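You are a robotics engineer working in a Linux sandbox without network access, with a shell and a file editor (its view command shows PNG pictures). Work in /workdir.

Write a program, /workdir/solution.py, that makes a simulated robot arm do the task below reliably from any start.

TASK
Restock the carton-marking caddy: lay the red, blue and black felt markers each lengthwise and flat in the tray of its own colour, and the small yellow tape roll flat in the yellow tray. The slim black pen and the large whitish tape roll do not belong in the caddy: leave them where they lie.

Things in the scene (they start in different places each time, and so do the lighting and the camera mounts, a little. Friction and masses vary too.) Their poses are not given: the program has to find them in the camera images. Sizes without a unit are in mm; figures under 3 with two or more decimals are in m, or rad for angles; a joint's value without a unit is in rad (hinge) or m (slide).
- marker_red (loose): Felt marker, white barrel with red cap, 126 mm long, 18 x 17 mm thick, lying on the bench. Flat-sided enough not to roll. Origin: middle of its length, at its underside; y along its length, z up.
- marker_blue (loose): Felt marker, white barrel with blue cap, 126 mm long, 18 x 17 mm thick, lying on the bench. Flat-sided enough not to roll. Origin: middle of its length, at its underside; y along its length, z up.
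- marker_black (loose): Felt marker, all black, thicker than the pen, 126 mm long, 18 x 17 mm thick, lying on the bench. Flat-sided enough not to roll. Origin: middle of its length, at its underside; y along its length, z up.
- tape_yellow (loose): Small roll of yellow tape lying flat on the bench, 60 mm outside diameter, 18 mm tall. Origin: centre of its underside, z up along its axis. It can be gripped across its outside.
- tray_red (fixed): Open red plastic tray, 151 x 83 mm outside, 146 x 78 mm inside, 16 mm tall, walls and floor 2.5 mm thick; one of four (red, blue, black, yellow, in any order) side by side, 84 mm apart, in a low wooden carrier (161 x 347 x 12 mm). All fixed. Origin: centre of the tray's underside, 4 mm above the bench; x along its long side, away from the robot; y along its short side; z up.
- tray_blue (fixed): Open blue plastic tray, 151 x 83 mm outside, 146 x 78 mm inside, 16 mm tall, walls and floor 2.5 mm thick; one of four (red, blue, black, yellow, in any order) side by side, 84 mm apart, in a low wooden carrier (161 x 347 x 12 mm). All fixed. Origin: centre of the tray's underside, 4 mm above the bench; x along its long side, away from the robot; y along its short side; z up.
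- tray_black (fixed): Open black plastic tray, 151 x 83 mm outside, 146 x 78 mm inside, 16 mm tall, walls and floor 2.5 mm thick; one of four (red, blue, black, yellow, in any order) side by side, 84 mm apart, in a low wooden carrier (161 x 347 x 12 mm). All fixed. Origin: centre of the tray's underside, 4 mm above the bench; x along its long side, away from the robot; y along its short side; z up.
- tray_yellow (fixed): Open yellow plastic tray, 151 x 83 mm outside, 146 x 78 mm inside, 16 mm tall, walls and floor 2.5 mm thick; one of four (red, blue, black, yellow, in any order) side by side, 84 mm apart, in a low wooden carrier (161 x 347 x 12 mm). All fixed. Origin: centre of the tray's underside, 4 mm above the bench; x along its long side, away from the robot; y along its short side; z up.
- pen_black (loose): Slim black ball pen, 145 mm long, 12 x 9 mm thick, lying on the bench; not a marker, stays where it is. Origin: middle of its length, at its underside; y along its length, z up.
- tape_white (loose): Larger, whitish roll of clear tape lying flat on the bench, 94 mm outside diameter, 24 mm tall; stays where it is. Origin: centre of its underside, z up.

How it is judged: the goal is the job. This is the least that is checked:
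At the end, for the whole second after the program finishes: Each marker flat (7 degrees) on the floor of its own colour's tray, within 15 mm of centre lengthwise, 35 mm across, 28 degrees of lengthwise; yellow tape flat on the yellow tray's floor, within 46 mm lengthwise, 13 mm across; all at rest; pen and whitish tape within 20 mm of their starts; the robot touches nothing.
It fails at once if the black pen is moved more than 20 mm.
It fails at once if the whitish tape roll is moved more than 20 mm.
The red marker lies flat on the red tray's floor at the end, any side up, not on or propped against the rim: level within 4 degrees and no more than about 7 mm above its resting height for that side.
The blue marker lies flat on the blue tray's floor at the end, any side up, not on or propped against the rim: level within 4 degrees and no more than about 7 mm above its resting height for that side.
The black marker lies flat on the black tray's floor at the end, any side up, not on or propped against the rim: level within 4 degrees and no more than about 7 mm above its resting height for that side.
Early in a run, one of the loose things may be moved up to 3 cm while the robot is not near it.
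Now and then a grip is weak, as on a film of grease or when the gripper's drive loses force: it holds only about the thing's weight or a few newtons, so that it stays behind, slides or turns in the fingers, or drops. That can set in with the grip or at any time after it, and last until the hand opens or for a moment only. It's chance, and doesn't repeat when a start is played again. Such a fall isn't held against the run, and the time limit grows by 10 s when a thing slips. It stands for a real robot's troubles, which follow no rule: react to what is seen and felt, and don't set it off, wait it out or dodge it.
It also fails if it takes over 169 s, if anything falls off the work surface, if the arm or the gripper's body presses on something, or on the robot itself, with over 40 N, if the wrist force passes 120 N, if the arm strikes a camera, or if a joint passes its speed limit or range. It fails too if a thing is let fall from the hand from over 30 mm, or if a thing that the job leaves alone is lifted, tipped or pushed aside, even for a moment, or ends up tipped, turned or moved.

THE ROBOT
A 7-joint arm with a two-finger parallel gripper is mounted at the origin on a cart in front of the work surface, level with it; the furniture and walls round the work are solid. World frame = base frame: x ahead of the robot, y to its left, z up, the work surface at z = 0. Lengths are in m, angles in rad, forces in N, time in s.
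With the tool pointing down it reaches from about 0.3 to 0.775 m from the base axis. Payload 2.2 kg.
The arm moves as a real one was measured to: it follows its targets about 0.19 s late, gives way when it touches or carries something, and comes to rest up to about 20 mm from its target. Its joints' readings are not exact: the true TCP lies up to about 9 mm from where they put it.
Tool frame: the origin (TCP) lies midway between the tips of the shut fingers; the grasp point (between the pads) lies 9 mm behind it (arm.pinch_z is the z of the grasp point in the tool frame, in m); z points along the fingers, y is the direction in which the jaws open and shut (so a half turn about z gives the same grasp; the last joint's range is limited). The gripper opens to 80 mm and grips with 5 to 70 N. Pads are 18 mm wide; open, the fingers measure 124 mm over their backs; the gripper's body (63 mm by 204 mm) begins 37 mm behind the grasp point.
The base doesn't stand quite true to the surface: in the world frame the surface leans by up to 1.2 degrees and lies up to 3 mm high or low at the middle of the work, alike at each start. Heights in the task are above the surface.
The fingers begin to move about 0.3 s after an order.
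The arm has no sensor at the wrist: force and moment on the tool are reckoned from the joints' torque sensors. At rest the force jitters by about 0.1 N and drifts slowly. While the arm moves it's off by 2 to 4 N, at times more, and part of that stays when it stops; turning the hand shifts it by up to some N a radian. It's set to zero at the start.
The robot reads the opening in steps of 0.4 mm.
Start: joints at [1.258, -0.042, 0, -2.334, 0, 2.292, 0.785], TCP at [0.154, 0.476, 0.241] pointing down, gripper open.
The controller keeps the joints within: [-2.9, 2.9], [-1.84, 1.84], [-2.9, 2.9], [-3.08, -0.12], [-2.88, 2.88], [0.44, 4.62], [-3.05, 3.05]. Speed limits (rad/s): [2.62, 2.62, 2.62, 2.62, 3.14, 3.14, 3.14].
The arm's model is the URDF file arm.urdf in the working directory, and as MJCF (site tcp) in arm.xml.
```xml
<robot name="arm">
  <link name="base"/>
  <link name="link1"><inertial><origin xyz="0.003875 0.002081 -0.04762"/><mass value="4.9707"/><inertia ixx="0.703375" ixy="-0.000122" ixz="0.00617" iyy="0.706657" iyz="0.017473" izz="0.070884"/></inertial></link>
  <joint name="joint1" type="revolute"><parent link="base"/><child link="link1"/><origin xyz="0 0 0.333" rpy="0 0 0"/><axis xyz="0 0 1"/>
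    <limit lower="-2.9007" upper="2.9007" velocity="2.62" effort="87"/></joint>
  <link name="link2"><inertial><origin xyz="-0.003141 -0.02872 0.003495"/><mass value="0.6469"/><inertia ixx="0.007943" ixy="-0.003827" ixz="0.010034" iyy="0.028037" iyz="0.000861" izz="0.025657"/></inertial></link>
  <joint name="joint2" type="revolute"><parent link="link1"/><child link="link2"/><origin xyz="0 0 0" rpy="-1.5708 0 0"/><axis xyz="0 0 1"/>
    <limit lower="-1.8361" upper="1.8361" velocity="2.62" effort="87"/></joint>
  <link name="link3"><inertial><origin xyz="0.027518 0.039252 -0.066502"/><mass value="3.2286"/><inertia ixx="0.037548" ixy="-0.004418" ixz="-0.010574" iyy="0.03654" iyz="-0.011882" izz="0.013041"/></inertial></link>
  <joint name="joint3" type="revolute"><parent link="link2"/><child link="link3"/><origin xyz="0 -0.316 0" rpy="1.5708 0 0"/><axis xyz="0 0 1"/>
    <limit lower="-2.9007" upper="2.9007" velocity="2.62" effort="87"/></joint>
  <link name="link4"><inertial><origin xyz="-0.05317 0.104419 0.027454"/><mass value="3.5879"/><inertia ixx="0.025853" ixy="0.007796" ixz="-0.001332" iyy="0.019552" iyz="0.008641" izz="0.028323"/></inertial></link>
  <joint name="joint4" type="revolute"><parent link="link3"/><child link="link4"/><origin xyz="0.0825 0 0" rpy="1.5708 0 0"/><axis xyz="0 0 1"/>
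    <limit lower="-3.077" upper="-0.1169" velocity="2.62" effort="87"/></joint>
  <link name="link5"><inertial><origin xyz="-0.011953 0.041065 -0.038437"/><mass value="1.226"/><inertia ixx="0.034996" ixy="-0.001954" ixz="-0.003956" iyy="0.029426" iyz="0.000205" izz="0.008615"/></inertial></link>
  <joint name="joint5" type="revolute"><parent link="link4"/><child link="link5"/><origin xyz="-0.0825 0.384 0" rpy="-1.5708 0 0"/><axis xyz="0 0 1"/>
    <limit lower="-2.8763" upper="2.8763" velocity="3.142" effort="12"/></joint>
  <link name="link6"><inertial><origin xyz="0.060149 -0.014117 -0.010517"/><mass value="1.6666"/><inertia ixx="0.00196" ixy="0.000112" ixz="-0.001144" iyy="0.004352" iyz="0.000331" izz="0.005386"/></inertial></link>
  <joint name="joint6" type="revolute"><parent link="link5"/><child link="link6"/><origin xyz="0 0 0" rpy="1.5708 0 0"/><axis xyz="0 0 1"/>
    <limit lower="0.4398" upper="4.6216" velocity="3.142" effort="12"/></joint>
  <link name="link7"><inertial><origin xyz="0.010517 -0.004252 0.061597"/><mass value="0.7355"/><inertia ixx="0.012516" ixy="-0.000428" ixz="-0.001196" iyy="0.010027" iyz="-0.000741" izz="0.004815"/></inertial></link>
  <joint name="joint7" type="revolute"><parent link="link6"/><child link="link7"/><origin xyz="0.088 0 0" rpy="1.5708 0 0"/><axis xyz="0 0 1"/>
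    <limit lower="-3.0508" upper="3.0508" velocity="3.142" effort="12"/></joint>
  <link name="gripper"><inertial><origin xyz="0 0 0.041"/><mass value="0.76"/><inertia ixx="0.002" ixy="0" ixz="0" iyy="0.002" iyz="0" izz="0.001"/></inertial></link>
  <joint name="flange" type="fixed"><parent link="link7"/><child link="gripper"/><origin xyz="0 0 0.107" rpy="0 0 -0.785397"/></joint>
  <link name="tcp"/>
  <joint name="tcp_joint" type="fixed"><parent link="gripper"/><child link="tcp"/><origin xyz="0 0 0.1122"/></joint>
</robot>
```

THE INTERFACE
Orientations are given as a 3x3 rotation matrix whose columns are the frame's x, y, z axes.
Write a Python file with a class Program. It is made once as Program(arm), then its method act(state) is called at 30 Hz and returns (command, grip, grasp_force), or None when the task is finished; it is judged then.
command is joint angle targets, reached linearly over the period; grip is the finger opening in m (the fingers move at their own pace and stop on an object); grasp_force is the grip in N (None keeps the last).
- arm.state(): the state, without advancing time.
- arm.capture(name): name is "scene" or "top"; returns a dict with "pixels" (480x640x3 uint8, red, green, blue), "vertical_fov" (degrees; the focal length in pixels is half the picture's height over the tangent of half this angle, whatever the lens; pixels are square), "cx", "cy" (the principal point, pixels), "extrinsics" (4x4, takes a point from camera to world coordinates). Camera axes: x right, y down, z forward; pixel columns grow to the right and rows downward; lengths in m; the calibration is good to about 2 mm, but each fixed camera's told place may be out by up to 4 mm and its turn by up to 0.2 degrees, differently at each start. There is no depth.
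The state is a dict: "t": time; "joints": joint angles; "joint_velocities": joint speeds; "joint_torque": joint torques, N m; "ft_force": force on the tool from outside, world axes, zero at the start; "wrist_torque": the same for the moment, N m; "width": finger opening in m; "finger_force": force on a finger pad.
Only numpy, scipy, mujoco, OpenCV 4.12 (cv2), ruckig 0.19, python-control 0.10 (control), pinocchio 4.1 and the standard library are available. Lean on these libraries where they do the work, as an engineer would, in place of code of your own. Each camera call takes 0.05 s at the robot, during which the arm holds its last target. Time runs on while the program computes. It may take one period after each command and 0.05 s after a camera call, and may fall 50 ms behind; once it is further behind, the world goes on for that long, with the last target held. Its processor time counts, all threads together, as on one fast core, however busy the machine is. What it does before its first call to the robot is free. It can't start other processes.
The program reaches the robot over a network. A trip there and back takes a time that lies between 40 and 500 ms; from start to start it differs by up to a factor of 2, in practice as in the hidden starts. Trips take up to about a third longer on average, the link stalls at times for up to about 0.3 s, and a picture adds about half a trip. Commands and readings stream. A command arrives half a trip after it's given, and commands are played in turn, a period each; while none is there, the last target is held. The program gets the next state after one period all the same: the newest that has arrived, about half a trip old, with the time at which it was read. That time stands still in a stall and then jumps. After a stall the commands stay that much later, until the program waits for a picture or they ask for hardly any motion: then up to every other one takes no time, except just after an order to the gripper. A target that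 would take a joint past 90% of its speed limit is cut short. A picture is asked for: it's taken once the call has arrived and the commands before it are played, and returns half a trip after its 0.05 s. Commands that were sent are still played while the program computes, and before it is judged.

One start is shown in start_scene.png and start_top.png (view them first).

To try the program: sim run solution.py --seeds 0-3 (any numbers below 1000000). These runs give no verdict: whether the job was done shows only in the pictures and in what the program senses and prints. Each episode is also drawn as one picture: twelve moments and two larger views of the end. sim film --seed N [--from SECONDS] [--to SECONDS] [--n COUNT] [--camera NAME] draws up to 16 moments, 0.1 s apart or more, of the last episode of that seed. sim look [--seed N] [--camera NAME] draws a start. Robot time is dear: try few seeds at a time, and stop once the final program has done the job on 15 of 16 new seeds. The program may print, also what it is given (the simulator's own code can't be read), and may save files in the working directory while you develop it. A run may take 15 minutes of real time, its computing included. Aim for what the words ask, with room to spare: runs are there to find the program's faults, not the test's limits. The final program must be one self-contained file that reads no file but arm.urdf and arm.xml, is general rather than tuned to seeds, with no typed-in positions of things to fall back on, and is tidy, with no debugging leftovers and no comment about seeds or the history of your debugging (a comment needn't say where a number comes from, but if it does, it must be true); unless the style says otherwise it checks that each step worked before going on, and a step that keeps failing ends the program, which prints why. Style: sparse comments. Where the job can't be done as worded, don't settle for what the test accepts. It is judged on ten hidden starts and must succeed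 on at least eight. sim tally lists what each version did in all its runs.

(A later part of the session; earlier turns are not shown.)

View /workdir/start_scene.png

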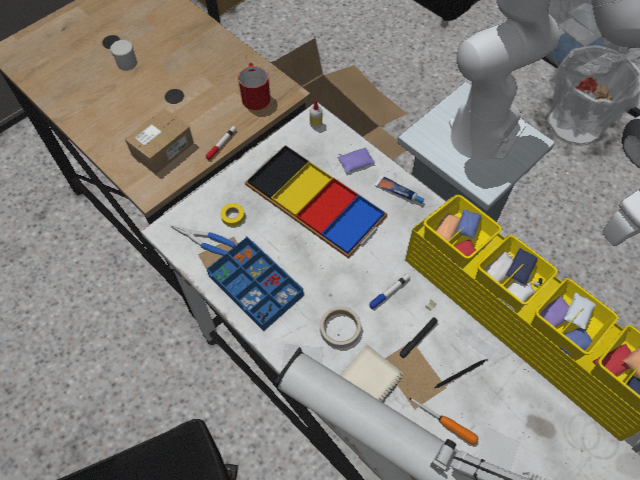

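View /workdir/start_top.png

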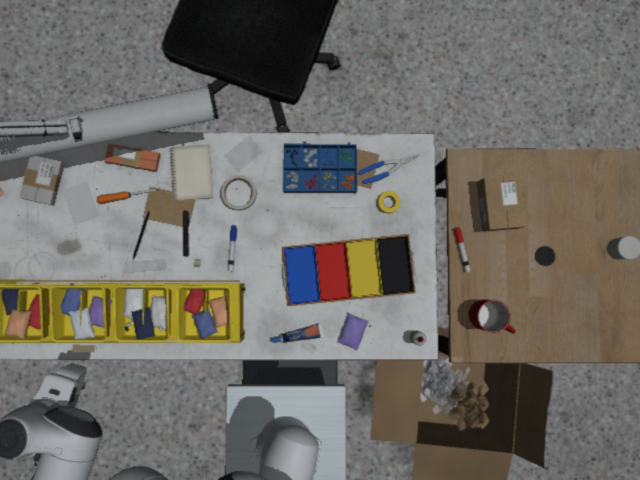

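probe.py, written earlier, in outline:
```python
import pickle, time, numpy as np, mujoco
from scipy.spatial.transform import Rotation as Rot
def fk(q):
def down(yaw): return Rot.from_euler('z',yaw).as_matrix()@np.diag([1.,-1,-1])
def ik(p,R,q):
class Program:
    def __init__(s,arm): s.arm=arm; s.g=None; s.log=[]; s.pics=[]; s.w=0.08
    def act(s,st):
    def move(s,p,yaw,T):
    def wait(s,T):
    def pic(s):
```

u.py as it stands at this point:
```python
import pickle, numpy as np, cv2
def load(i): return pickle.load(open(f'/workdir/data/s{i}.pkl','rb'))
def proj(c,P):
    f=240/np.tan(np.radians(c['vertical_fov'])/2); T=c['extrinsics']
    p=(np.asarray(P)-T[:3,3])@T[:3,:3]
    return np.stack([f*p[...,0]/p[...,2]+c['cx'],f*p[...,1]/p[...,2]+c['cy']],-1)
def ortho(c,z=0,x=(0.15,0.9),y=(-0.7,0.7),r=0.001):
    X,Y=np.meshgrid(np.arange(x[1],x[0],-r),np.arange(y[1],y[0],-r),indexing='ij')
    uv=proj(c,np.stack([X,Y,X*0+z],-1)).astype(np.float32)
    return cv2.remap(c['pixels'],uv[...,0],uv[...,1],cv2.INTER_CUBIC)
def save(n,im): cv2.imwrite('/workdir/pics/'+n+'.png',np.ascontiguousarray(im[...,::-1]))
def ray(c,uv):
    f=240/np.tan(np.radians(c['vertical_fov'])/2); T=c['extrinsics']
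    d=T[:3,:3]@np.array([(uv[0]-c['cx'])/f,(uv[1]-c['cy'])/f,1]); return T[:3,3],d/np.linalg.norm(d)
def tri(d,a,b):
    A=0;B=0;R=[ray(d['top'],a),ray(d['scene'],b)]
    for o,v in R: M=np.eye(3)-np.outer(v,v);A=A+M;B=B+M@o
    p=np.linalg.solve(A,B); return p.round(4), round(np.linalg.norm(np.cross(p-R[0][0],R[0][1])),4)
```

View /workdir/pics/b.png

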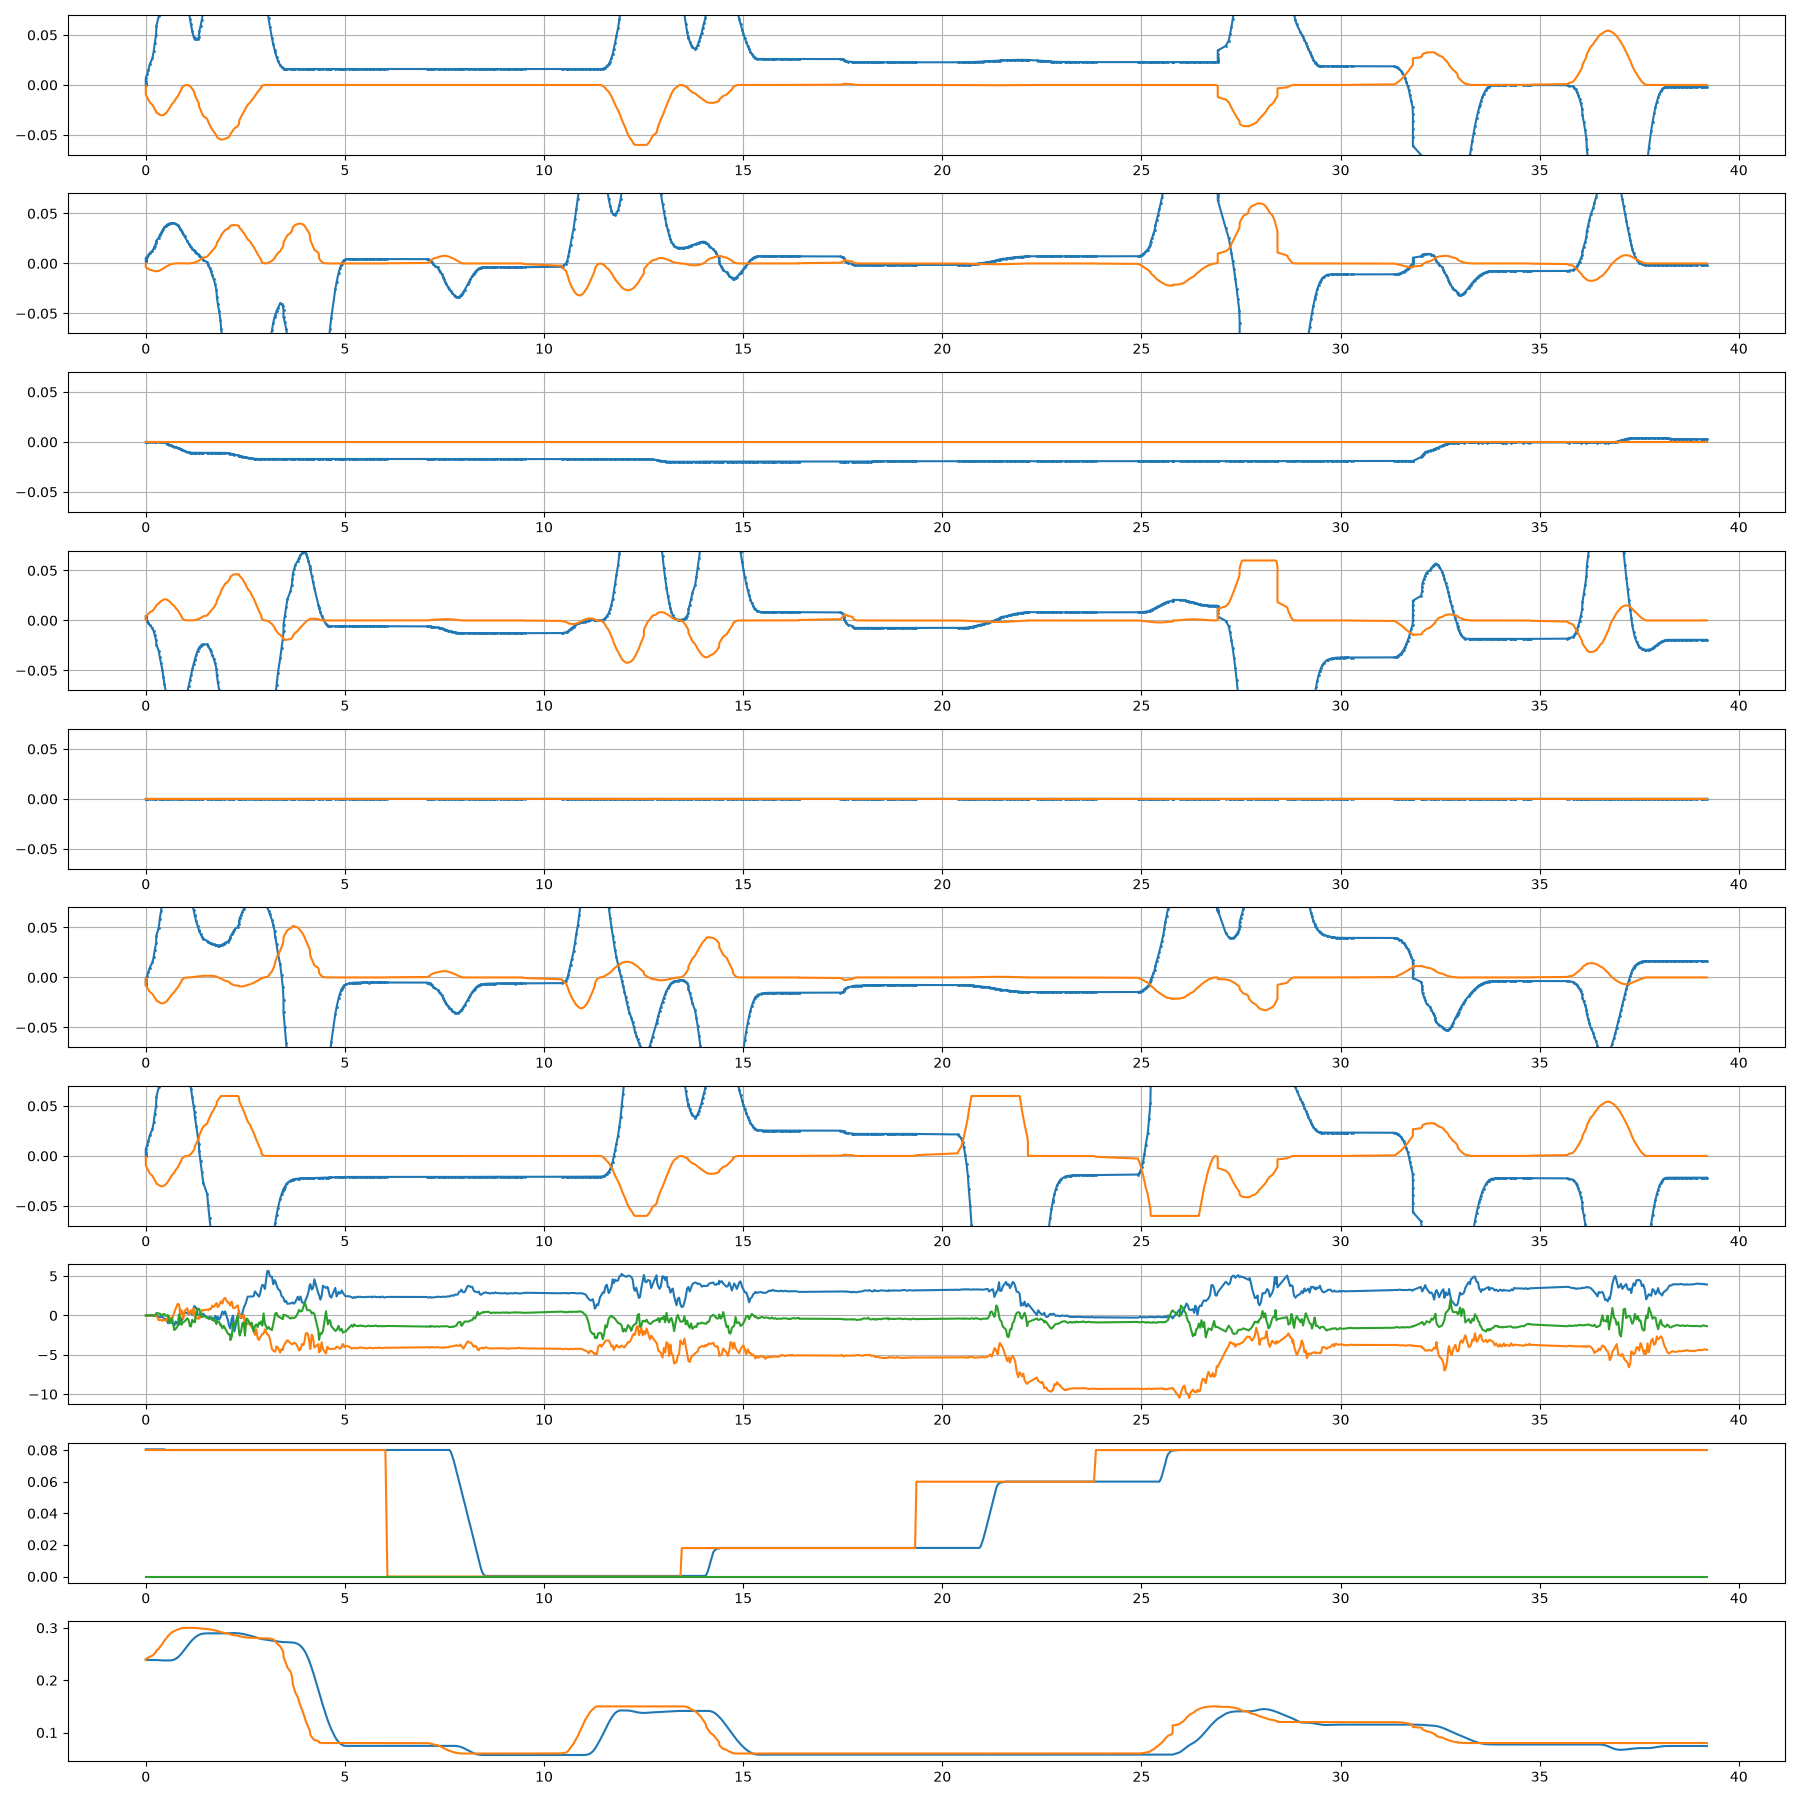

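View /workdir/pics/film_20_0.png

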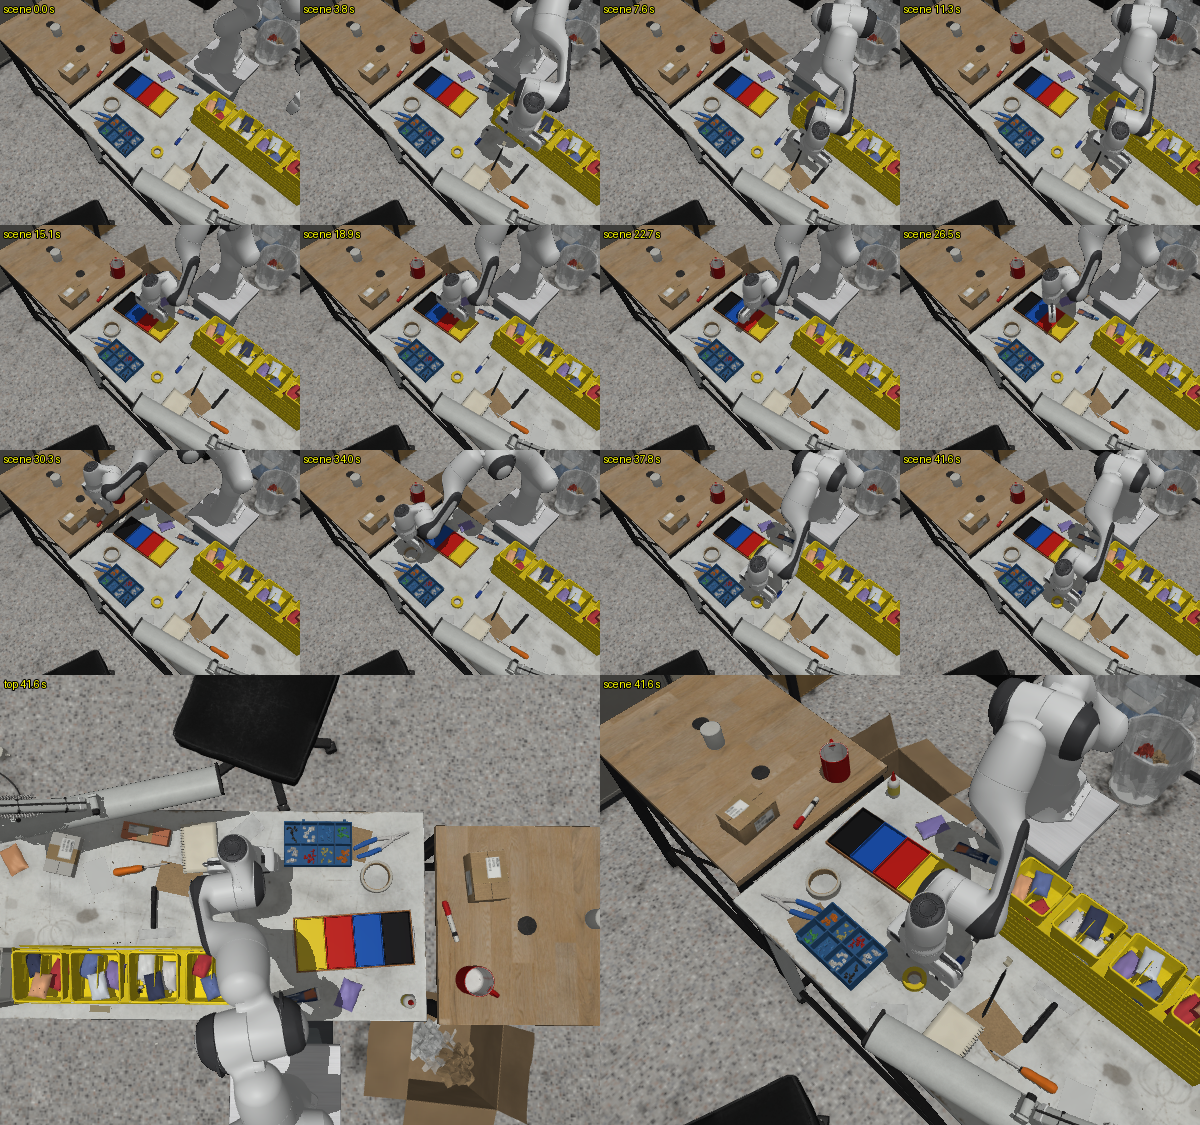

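```bash
cd /workdir; cat > sid.py <<'E'
import pickle,numpy as np,mujoco
from probe import fk,M,D
from scipy.optimize import least_squares
np.set_printoptions(precision=3,suppress=True,linewidth=150)
log,pics=pickle.load(open('data/probe.pkl','rb'))
t=np.array([l[0]['t'] for l in log]);q=np.array([l[0]['joints'] for l in log]);c=np.array([l[1] for l in log]);v=np.array([l[0]['joint_velocities'] for l in log])
def jac(q,back=0):
    p,R=fk(q);J=np.zeros((6,7));mujoco.mj_comPos(M,D);mujoco.mj_jac(M,D,J[:3],J[3:],p-back*R[:,2],M.nbody-1);return J
idx=[np.argmin(abs(t-(p['st']['t']-1.3))) for p in pics]
for kx in (400,750):
 for back in (0.1122,):
  print(kx,back)
  for i in idx:
    J=jac(q[i],back);K=J.T@np.diag([kx]*3+[15]*3)@J+np.diag([40,30,50,25,35,25,10])
    s=[np.sign(v[:i,j][abs(v[:i,j])>.01][-1]) if (abs(v[:i,j])>.01).any() else 0 for j in range(7)]
    print(K@(c[i]-q[i]),np.array(s))
E
python3 sid.py; python3 -c "
from u import *
log,pics=pickle.load(open('data/probe.pkl','rb'))
from probe import fk
out=[]
for p in pics:
    P,R=fk(p['st']['joints']); P=P-R[:,2]*.30
    for c in ('top','scene'):
        a=np.linspace(.06,-.06,240);X,Y=np.meshgrid(a,a,indexing='ij')
        uv=proj(p[c],P+np.stack([X,Y,0*X],-1)).astype(np.float32)
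        im=cv2.remap(p[c]['pixels'],uv[...,0],uv[...,1],cv2.INTER_CUBIC);im=cv2.convertScaleAbs(im,alpha=1.4);cv2.circle(im,(120,120),2,(0,255,0),-1);out.append(im)
save('a',np.vstack([np.hstack(out[0::2]),np.hstack(out[1::2])]))
"
```

View /workdir/pics/a.png

```text
400 0.1122
[-0.88  -1.885  0.718  1.671  0.348  0.68   0.546] [-1.  1. -1. -1.  0.  1.  1.]
[-0.865 -1.132  0.75   1.685  0.351  0.679  0.546] [-1.  1. -1. -1.  0.  1.  1.]
[-1.237 -0.782  0.77   0.114 -0.182  0.633 -0.527] [-1.  1. -1. -1.  0.  1. -1.]
[-0.836 -0.804  1.034  1.311 -0.206  0.629 -0.491] [-1.  1. -1. -1.  0.  1. -1.]
[-1.488 -0.78   0.418  0.116  0.379  0.609  0.545] [-1.  1. -1. -1.  0.  1.  1.]
[-0.886 -1.024  0.908  2.183 -0.072 -0.797 -0.521] [-1.  1. -1.  1.  0. -1. -1.]
[-0.221 -1.037 -0.124  1.803  0.228  0.626  0.548] [ 1.  1.  1. -1.  0.  1.  1.]
[-0.304 -1.761 -0.46   2.06   0.222  0.018  0.542] [ 1. -1.  1.  1.  0.  1.  1.]
750 0.1122
[-0.797 -3.215  0.786  2.807  0.347  0.966  0.546] [-1.  1. -1. -1.  0.  1.  1.]
[-0.769 -2.022  0.835  2.687  0.35   0.946  0.546] [-1.  1. -1. -1.  0.  1.  1.]
[-1.649 -1.094  0.333  0.212 -0.145  0.666 -0.527] [-1.  1. -1. -1.  0.  1. -1.]
[-1.011 -1.372  0.846  2.119 -0.19   0.837 -0.491] [-1.  1. -1. -1.  0.  1. -1.]
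[-1.681 -1.094  0.213  0.217  0.396  0.644  0.545] [-1.  1. -1. -1.  0.  1.  1.]
[-1.257 -2.389  0.575  3.463 -0.085 -0.446 -0.521] [-1.  1. -1.  1.  0. -1. -1.]
[-0.131 -1.955 -0.045  2.789  0.23   0.907  0.548] [ 1.  1.  1. -1.  0.  1.  1.]
[-0.36  -3.308 -0.508  3.414  0.221  0.367  0.542] [ 1. -1.  1.  1.  0.  1.  1.]
```

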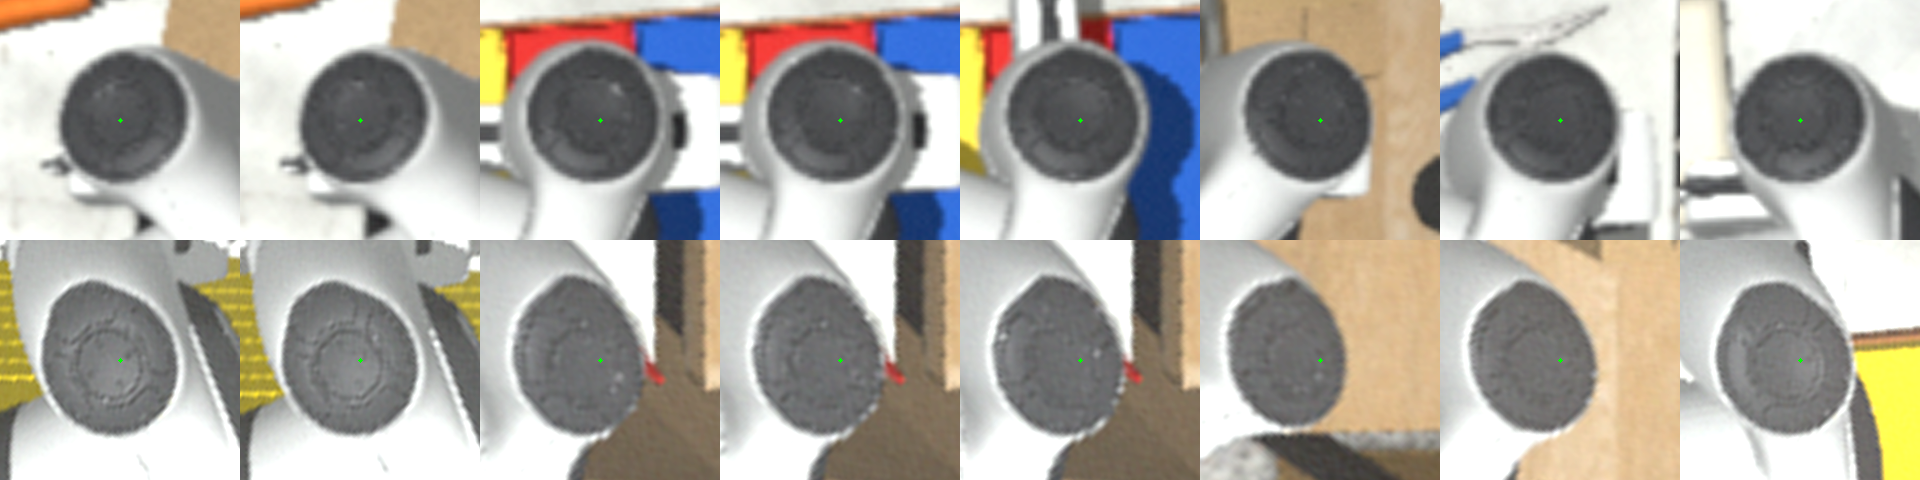

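```bash
cd /workdir; cat > avg.py <<'E'
from u import *
Ds=[load(i) for i in range(19)]
def om(c,h,x,y,r):
    X,Y=np.meshgrid(np.arange(x[1],x[0],-r),np.arange(y[1],y[0],-r),indexing='ij')
    uv=proj(c,np.stack([X,Y,X*0+h+0.018*Y],-1)).astype(np.float32)
    return cv2.remap(c['pixels'],uv[...,0],uv[...,1],cv2.INTER_CUBIC)
def grid(im):
    im=im.astype(np.uint8).copy()
    for x in np.arange(.2,.9,.05): r=int(round((.9-x)*1000)); im[r,::5]=(0,255,0); cv2.putText(im,'%.2f'%x,(0,r),0,.4,(0,255,0))
    for y in np.arange(-.65,.7,.05): r=int(round((.7-y)*1000)); im[::5,r]=(0,255,0); cv2.putText(im,'%.2f'%y,(r,12),0,.35,(0,255,0))
    return im
save('o',np.vstack([grid(np.mean([om(d[c],0,(.15,.9),(-.7,.7),.001) for d in Ds],0)) for c in('top','scene')]))
E
python3 avg.py
```

View /workdir/pics/o.png

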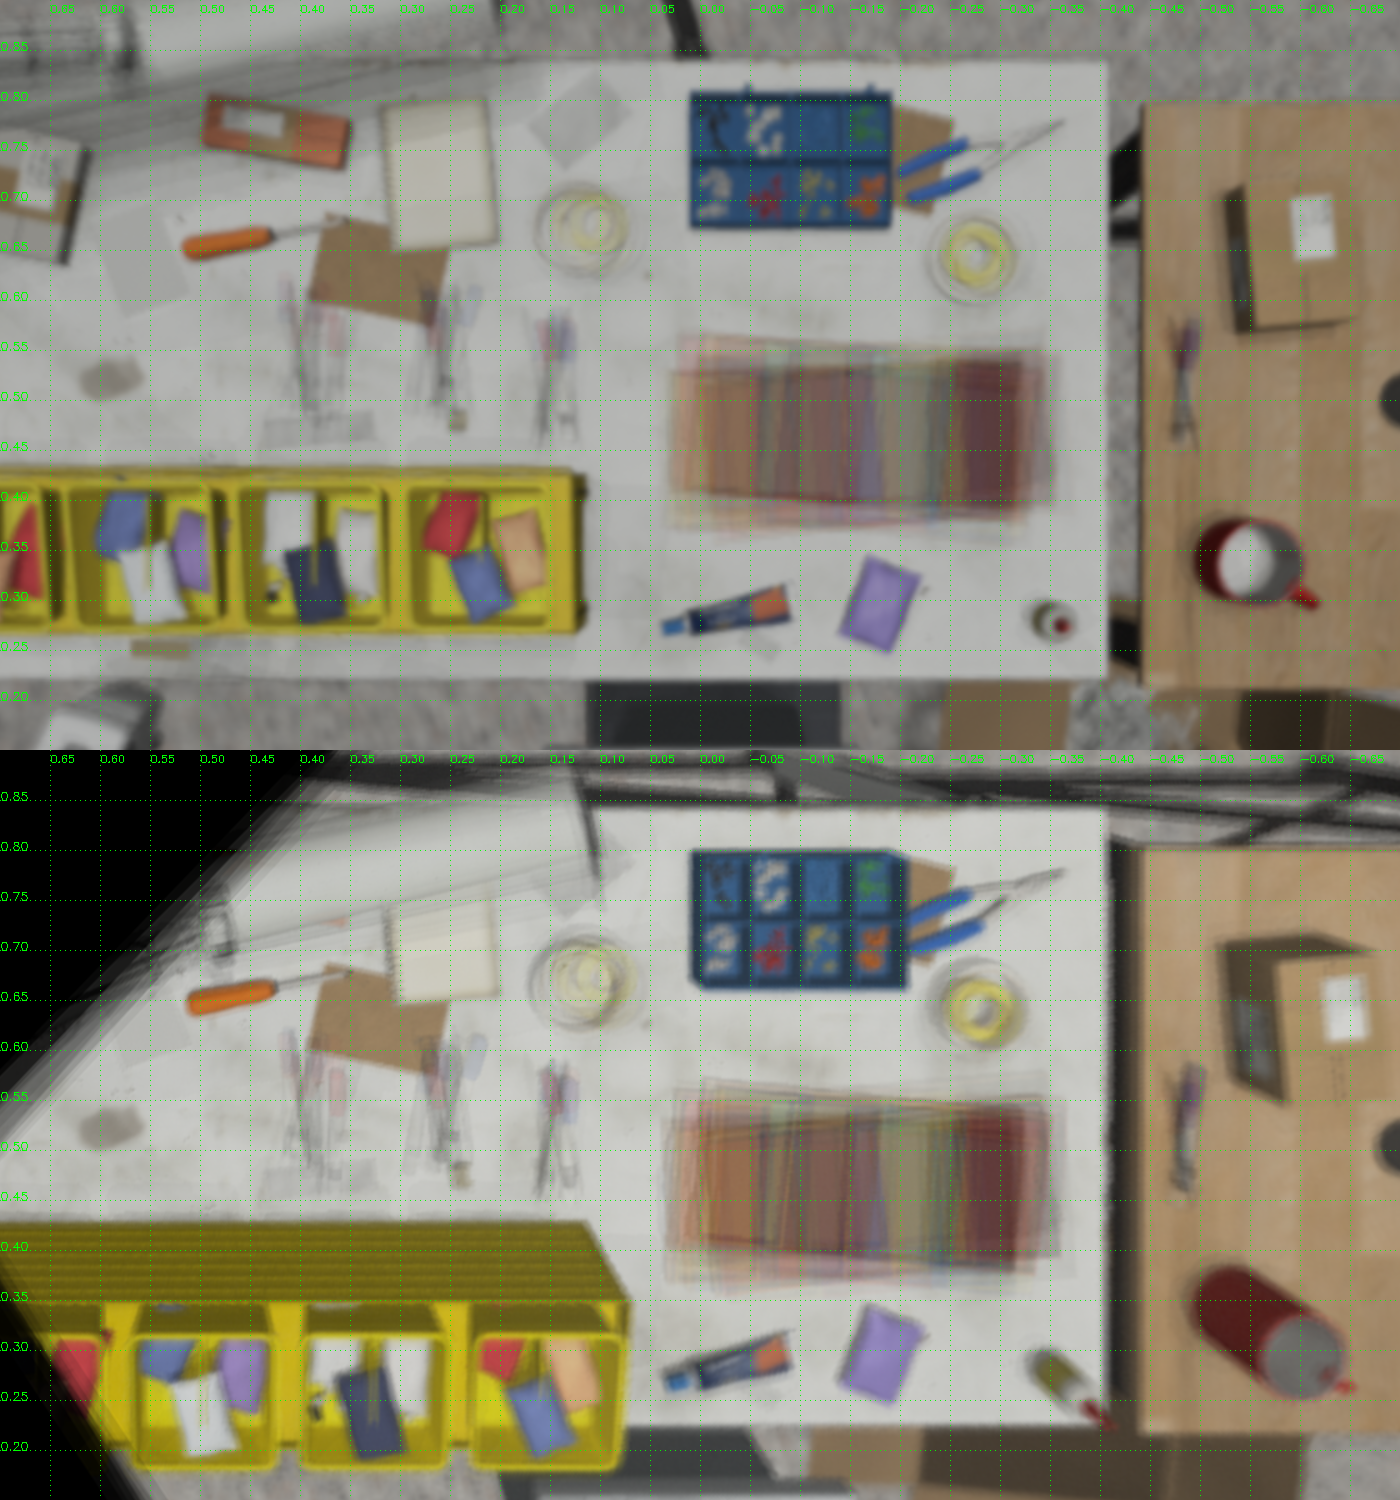

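```bash
cd /workdir; cat > p_head.py <<'E'
"""Restock the marking caddy: three felt markers and a tape roll, each into the tray of its colour."""
import itertools
from dataclasses import dataclass

import cv2
import mujoco
import numpy as np
from scipy.optimize import least_squares
from scipy.spatial.transform import Rotation

cv2.setNumThreads(1)

DT = 1 / 30
CAMERAS = ("top", "scene")
WORK_X, WORK_Y = (0.28, 0.78), (-0.62, 0.55)

TRAY_PITCH, TRAY_FLOOR, TRAY_RIM = 0.084, 0.0065, 0.020
TRAY_HALF = np.array([0.0755, 0.0415])

# The cell's fixed furniture, kept clear of: x, y, yaw, half sizes in x and y, bottom, top.
FURNITURE = {
    "rack": (0.350, 0.565, 0.0, 0.080, 0.452, 0.0, 0.146),
    "bins": (0.347, 0.570, 0.0, 0.067, 0.447, 0.0, 0.178),
    "lamp": (0.805, 0.450, 0.16, 0.050, 0.310, 0.18, 0.32),
    "parts box": (0.737, -0.090, 0.0, 0.069, 0.101, -0.01, 0.030),
    "carton": (0.641, -0.576, 0.09, 0.071, 0.046, -0.02, 0.060),
    "mug": (0.338, -0.535, 0.0, 0.046, 0.055, -0.02, 0.085),
    "glue": (0.283, -0.345, 0.0, 0.019, 0.019, -0.01, 0.095),
    "notebook": (0.725, 0.260, 0.05, 0.075, 0.056, 0.0, 0.018),
    "pliers": (0.738, -0.275, 0.35, 0.022, 0.088, -0.01, 0.010),
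    "screwdriver": (0.662, 0.435, 0.15, 0.014, 0.088, 0.0, 0.032),
    "tube and bag": (0.295, -0.095, 0.0, 0.045, 0.130, -0.01, 0.022),
}


@dataclass(frozen=True)
class Thing:
    name: str
    colour: str
    length: float
    width: float
    height: float

    @property
    def round(self):
        return self.length == self.width


MARKERS = [Thing(f"{colour} marker", colour, 0.126, 0.018, 0.017) for colour in ("red", "blue", "black")]
TAPE = Thing("yellow tape", "yellow", 0.060, 0.060, 0.018)
PEN = Thing("pen", "black", 0.145, 0.010, 0.009)
BIG_TAPE = Thing("whitish tape", "white", 0.094, 0.094, 0.024)


class Failure(Exception):
    """A step did not work."""


def turn(yaw):
    return np.array([[np.cos(yaw), -np.sin(yaw)], [np.sin(yaw), np.cos(yaw)]])


def wrap(angle, period=2 * np.pi):
    return (angle + period / 2) % period - period / 2


def grid(*axes):
    return np.stack(np.meshgrid(*axes, indexing="ij"), -1).reshape(-1, len(axes))


def in_furniture(xy):
    inside = np.zeros(len(xy), bool)
    for x, y, yaw, half_x, half_y, bottom, top in FURNITURE.values():
        if bottom <= 0 and top > 0.04:
            inside |= (np.abs((xy - (x, y)) @ turn(yaw)) < (half_x, half_y)).all(1)
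    return inside


E
cat > p_vis.py <<'E'
# ---------------------------------------------------------------- vision

class Camera:
    def __init__(self, shot):
        self.focal = shot["pixels"].shape[0] / 2 / np.tan(np.radians(shot["vertical_fov"]) / 2)
        self.centre = np.array([shot["cx"], shot["cy"]])
        self.told = np.array(shot["extrinsics"])
        self.correct(np.zeros(6))

    def correct(self, error):
        self.position = self.told[:3, 3] + error[:3]
        self.rotation = Rotation.from_rotvec(error[3:]).as_matrix() @ self.told[:3, :3]

    def project(self, points):
        local = (points - self.position) @ self.rotation
        return self.focal * local[..., :2] / local[..., 2:] + self.centre

    def ray(self, pixel):
        return self.rotation @ np.append((pixel - self.centre) / self.focal, 1)


class Surface:
    """The work surface, a plane in the world frame."""

    def __init__(self):
        self.plane = np.zeros(3)

    def z(self, xy):
        return self.plane[0] + (xy - (0.5, 0)) @ self.plane[1:]

    def point(self, xy, height):
        return np.concatenate([xy, (self.z(xy) + height)[..., None]], -1)

    def hit(self, camera, pixel, height):
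        ray, origin = camera.ray(pixel), camera.position
        reach = (self.z(origin[:2]) + height - origin[2]) / (ray[2] - ray[:2] @ self.plane[1:])
        return origin[:2] + reach * ray[:2]


def likeness(rgb, colour):
    """0 to 1: how much pixels, scaled so that the bench is 1, look like a colour in light or shade."""
    r, g, b = np.moveaxis(rgb, -1, 0)
    high, low = np.maximum(np.maximum(r, g), b), np.minimum(np.minimum(r, g), b)
    if colour == "red":
        value = ((r - np.maximum(g, b)) / (high + 0.05) - 0.25) / 0.15
    elif colour == "blue":
        value = ((b - np.maximum(r, g)) / (high + 0.05) - 0.12) / 0.15
    elif colour == "yellow":
        value = np.minimum(((np.minimum(r, g) - b) / (high + 0.05) - 0.2) / 0.15, (g / (r + 0.01) - 0.72) / 0.06)
    elif colour == "black":
        value = np.minimum((0.55 - high) / 0.15, (0.12 - (high - low)) / 0.05)
    else:
        value = np.minimum((low - 0.22) / 0.12, (0.45 - (high - low) / (high + 0.05)) / 0.15)
    return np.clip(value, 0, 1)


def contrast(a, b):
    """Colour difference that counts hue above brightness, so that shadows count for less."""
    ratio = np.log((a + 0.04) / (b + 0.04))
    brightness = ratio.mean(-1)
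    return np.sqrt(0.5 * brightness ** 2 + ((ratio - brightness[..., None]) ** 2).sum(-1))


def place(poses, points):
    """Points (n, 2) of a thing's frame in the world, for each of the poses (m, 3): x, y, yaw."""
    cos, sin = np.cos(poses[:, 2:]), np.sin(poses[:, 2:])
    return np.stack([poses[:, :1] + cos * points[:, 0] - sin * points[:, 1],
                     poses[:, 1:2] + sin * points[:, 0] + cos * points[:, 1]], -1)


def climb(score, pose, steps, levels=4):
    """Coarse-to-fine grid search for the best-scoring pose nearby."""
    offsets = grid(*[np.arange(-2, 3) * step if step else [0] for step in steps])
    for level in range(levels):
        poses = pose + offsets / 2 ** level
        scores = score(poses)
        pose = poses[scores.argmax()]
    return pose, scores.max()


class Picture:
    """One camera's picture, in which models of the things are matched."""

    def __init__(self, camera, surface, pixels):
        self.camera, self.surface = camera, surface
        self.image = pixels.astype(np.float32)
        bench = self.read(grid(np.arange(0.45, 0.8, 0.01), np.arange(-0.4, 0.4, 0.01))[None], 0)[0]
        brightness = bench.min(1)
        low, high = np.percentile(brightness, [65, 90])
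        self.image /= bench[(brightness >= low) & (brightness <= high)].mean(0)

    def sample(self, pixels):
        return cv2.remap(self.image, pixels.astype(np.float32), None, cv2.INTER_LINEAR,
                         borderMode=cv2.BORDER_REPLICATE)

    def read(self, xy, height):
        return self.sample(self.camera.project(self.surface.point(xy, height)))

    def slant(self, poses):
        """Horizontal run of the line of sight per unit of height, in each pose's frame."""
        run = (self.camera.position[:2] - poses[:, :2]) / self.camera.position[2]
        cos, sin = np.cos(poses[:, 2]), np.sin(poses[:, 2])
        return np.stack([cos * run[:, 0] + sin * run[:, 1], cos * run[:, 1] - sin * run[:, 0]], -1)

    def edges(self, poses, points, normals, height, gap=0.0025):
        """Colours just inside and just outside of edge points."""
        return (self.read(place(poses, points - gap * normals), height),
                self.read(place(poses, points + gap * normals), height))

    def bar_score(self, thing, poses, base):
        middle, top, end = base + thing.height / 2, base + thing.height, thing.length / 2

        def on_top(*stations):
            return self.read(place(poses, np.array([(s, 0) for s in stations])), top - 0.002)

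        def sides(half_width, *stations):
            points = grid(stations, [-half_width, half_width])
            inner, outer = self.edges(poses, points, np.sign(points) * (0, 1), middle)
            return inner.reshape(len(poses), -1, 2, 3), outer.reshape(len(poses), -1, 2, 3)

        def tips(*stations):
            points = grid(stations, [-0.002, 0.002])
            return self.edges(poses, points, np.sign(points) * (1, 0), middle, 0.003)

        def both(values):
            each = np.tanh(values).mean(1)
            return 0.5 * each.mean(1) + 0.5 * each.min(1)

        if thing.colour == "black":
            def darker(inner, outer):
                return np.maximum(contrast(inner, outer) * np.sign((outer - inner).max(-1)), 0)

            stations = np.linspace(0.012 - end, end - 0.012, 9)
            look = likeness(on_top(*stations), "black").mean(1)
            flanks = both(darker(*sides(thing.width / 2 - 0.0005, *stations)))
            ends = both(darker(*tips(-end, end)).reshape(-1, 2, 2).swapaxes(1, 2))
            return look ** 2 * flanks * (0.4 + 0.6 * ends)
        cap, barrel = on_top(0.026, 0.035, 0.044, 0.053), on_top(-0.028, -0.016, -0.004, 0.006, 0.015)
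        band, tail = on_top(-0.042, -0.038), on_top(-0.049, -0.031)
        look = likeness(cap, thing.colour).mean(1) * likeness(barrel, "white").mean(1)
        banded = np.clip(1 - band.max(-1).mean(1) / (tail.max(-1).mean(1) + 0.02), 0, 1)
        joint = np.tanh(contrast(on_top(0.018), on_top(0.024)))[:, 0]
        cap_outline = both(contrast(*sides(0.009, 0.027, 0.036, 0.045, 0.054)))
        barrel_outline = both(contrast(*sides(0.008, -0.052, -0.04, -0.028, -0.014, 0.0, 0.014)))
        ends = np.tanh(contrast(*tips(-end, end))).mean(1)
        return look * (0.15 + banded) * (cap_outline + barrel_outline + 0.5 * ends + 0.5 * joint) * 0.6

    def ring_score(self, thing, poses, base):
        angles = np.arange(24) * np.pi / 12
        normals = np.stack([np.cos(angles), np.sin(angles)], -1)
        poses = poses * (1, 1, 0)
        near = self.slant(poses) @ normals.T > 0
        top, radius = base + thing.height, thing.width / 2
        hole = radius - (0.013 if thing is TAPE else 0.008)
        outline = contrast(*self.edges(poses, radius * normals, normals, np.where(near, base, top)))
        bore = contrast(*self.edges(poses, hole * normals, normals, top))
        look = likeness(self.read(place(poses, (radius + hole) / 2 * normals), top), thing.colour).mean(1)
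        return look ** 2 * (np.sqrt(np.tanh(outline)).mean(1) * np.sqrt(np.tanh(bore)).mean(1))

    def score(self, thing, poses, base=0.0):
        return (self.ring_score if thing.round else self.bar_score)(thing, poses, base)

    def refine(self, thing, pose, base=0.0, step=0.002):
        steps = (step, step, 0 if thing.round else 0.04)
        return climb(lambda poses: self.score(thing, poses, base), pose, steps)

    def candidates(self, thing, xy, base=0.0, count=4):
        """The best few distinct poses with the middle near one of the points xy."""
        top = base + thing.height
        if thing.round:
            poses = np.column_stack([xy, np.zeros(len(xy))])
            angles = np.arange(8) * np.pi / 4
            line = np.stack([np.cos(angles), np.sin(angles)], -1) * (thing.width / 2 - 0.005)
            probes = [(point, thing.colour) for point in line]
        else:
            plain = thing.colour == "black"
            xy = xy[likeness(self.read(xy[None], top)[0], "black" if plain else "white") > 0.5]
            angles = np.arange(0, np.pi if plain else 2 * np.pi, np.pi / 30)
            poses = np.column_stack([np.repeat(xy, len(angles), 0), np.tile(angles, len(xy))])
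            probes = [((s, 0), thing.colour if plain or s > 0.02 else "white") for s in (0.05, 0.03, 0.012, -0.024)]
        return probes, poses
E
cat > t.py <<'E'
exec(open('p_head.py').read()+open('p_vis.py').read())
from u import load,save
import matplotlib; matplotlib.use('Agg'); import matplotlib.pyplot as plt
S=Surface(); S.plane[:]=(0,0,.018)
def rect(p,pose,h,L=.085,W=.03):
    g=grid(np.arange(-L,L,.0005),np.arange(-W,W,.0005))
    return p.read(place(pose[None],g).reshape(int(round(2*L/.0005)),-1,2),h)
d=load(0);ims=[]
for c in CAMERAS:
    p=Picture(Camera(d[c]),S,d[c]['pixels'])
    for th,pose in [(MARKERS[0],(.533,.405,0)),(MARKERS[1],(.52,-.485,-.05)),(MARKERS[2],(.512,.147,-.17)),(PEN,(.55,.237,.13)),(TAPE,(.642,-.271,0)),(BIG_TAPE,(.677,.114,0))]:
        q,s=p.refine(th,np.array(pose),step=.003); print(c,th.name,q.round(4),round(s,2))
        ims.append(rect(p,q,th.height*(1 if th.round else .5),W=.055 if th.round else .03))
im=np.vstack([np.hstack(ims[:6]),np.hstack(ims[6:])]); im=cv2.resize(np.clip(im*200,0,255).astype(np.uint8),None,fx=2,fy=2)
for r in (0,680):
  for s in range(-60,61,20): im[r+340+s*4,::6]=(0,255,0)
save('a',im)
E
python3 t.py
```

View /workdir/pics/a.png

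```text
top red marker [ 0.5326  0.3998 -0.02  ] 0.76
top blue marker [ 0.5185 -0.488  -0.085 ] 0.82
top black marker [ 0.5112  0.1455 -0.18  ] 0.42
top pen [0.5511 0.2355 0.14  ] 0.29
top yellow tape [ 0.6413 -0.271   0.    ] 0.56
top whitish tape [0.6706 0.1072 0.    ] 0.14
scene red marker [ 0.536   0.4024 -0.02  ] 0.87
scene blue marker [ 0.5226 -0.4846 -0.08  ] 0.78
scene black marker [ 0.5161  0.1489 -0.19  ] 0.56
scene pen [0.5564 0.2381 0.135 ] 0.4
scene yellow tape [ 0.6458 -0.2684  0.    ] 0.7
scene whitish tape [0.6808 0.1132 0.    ] 0.21
```

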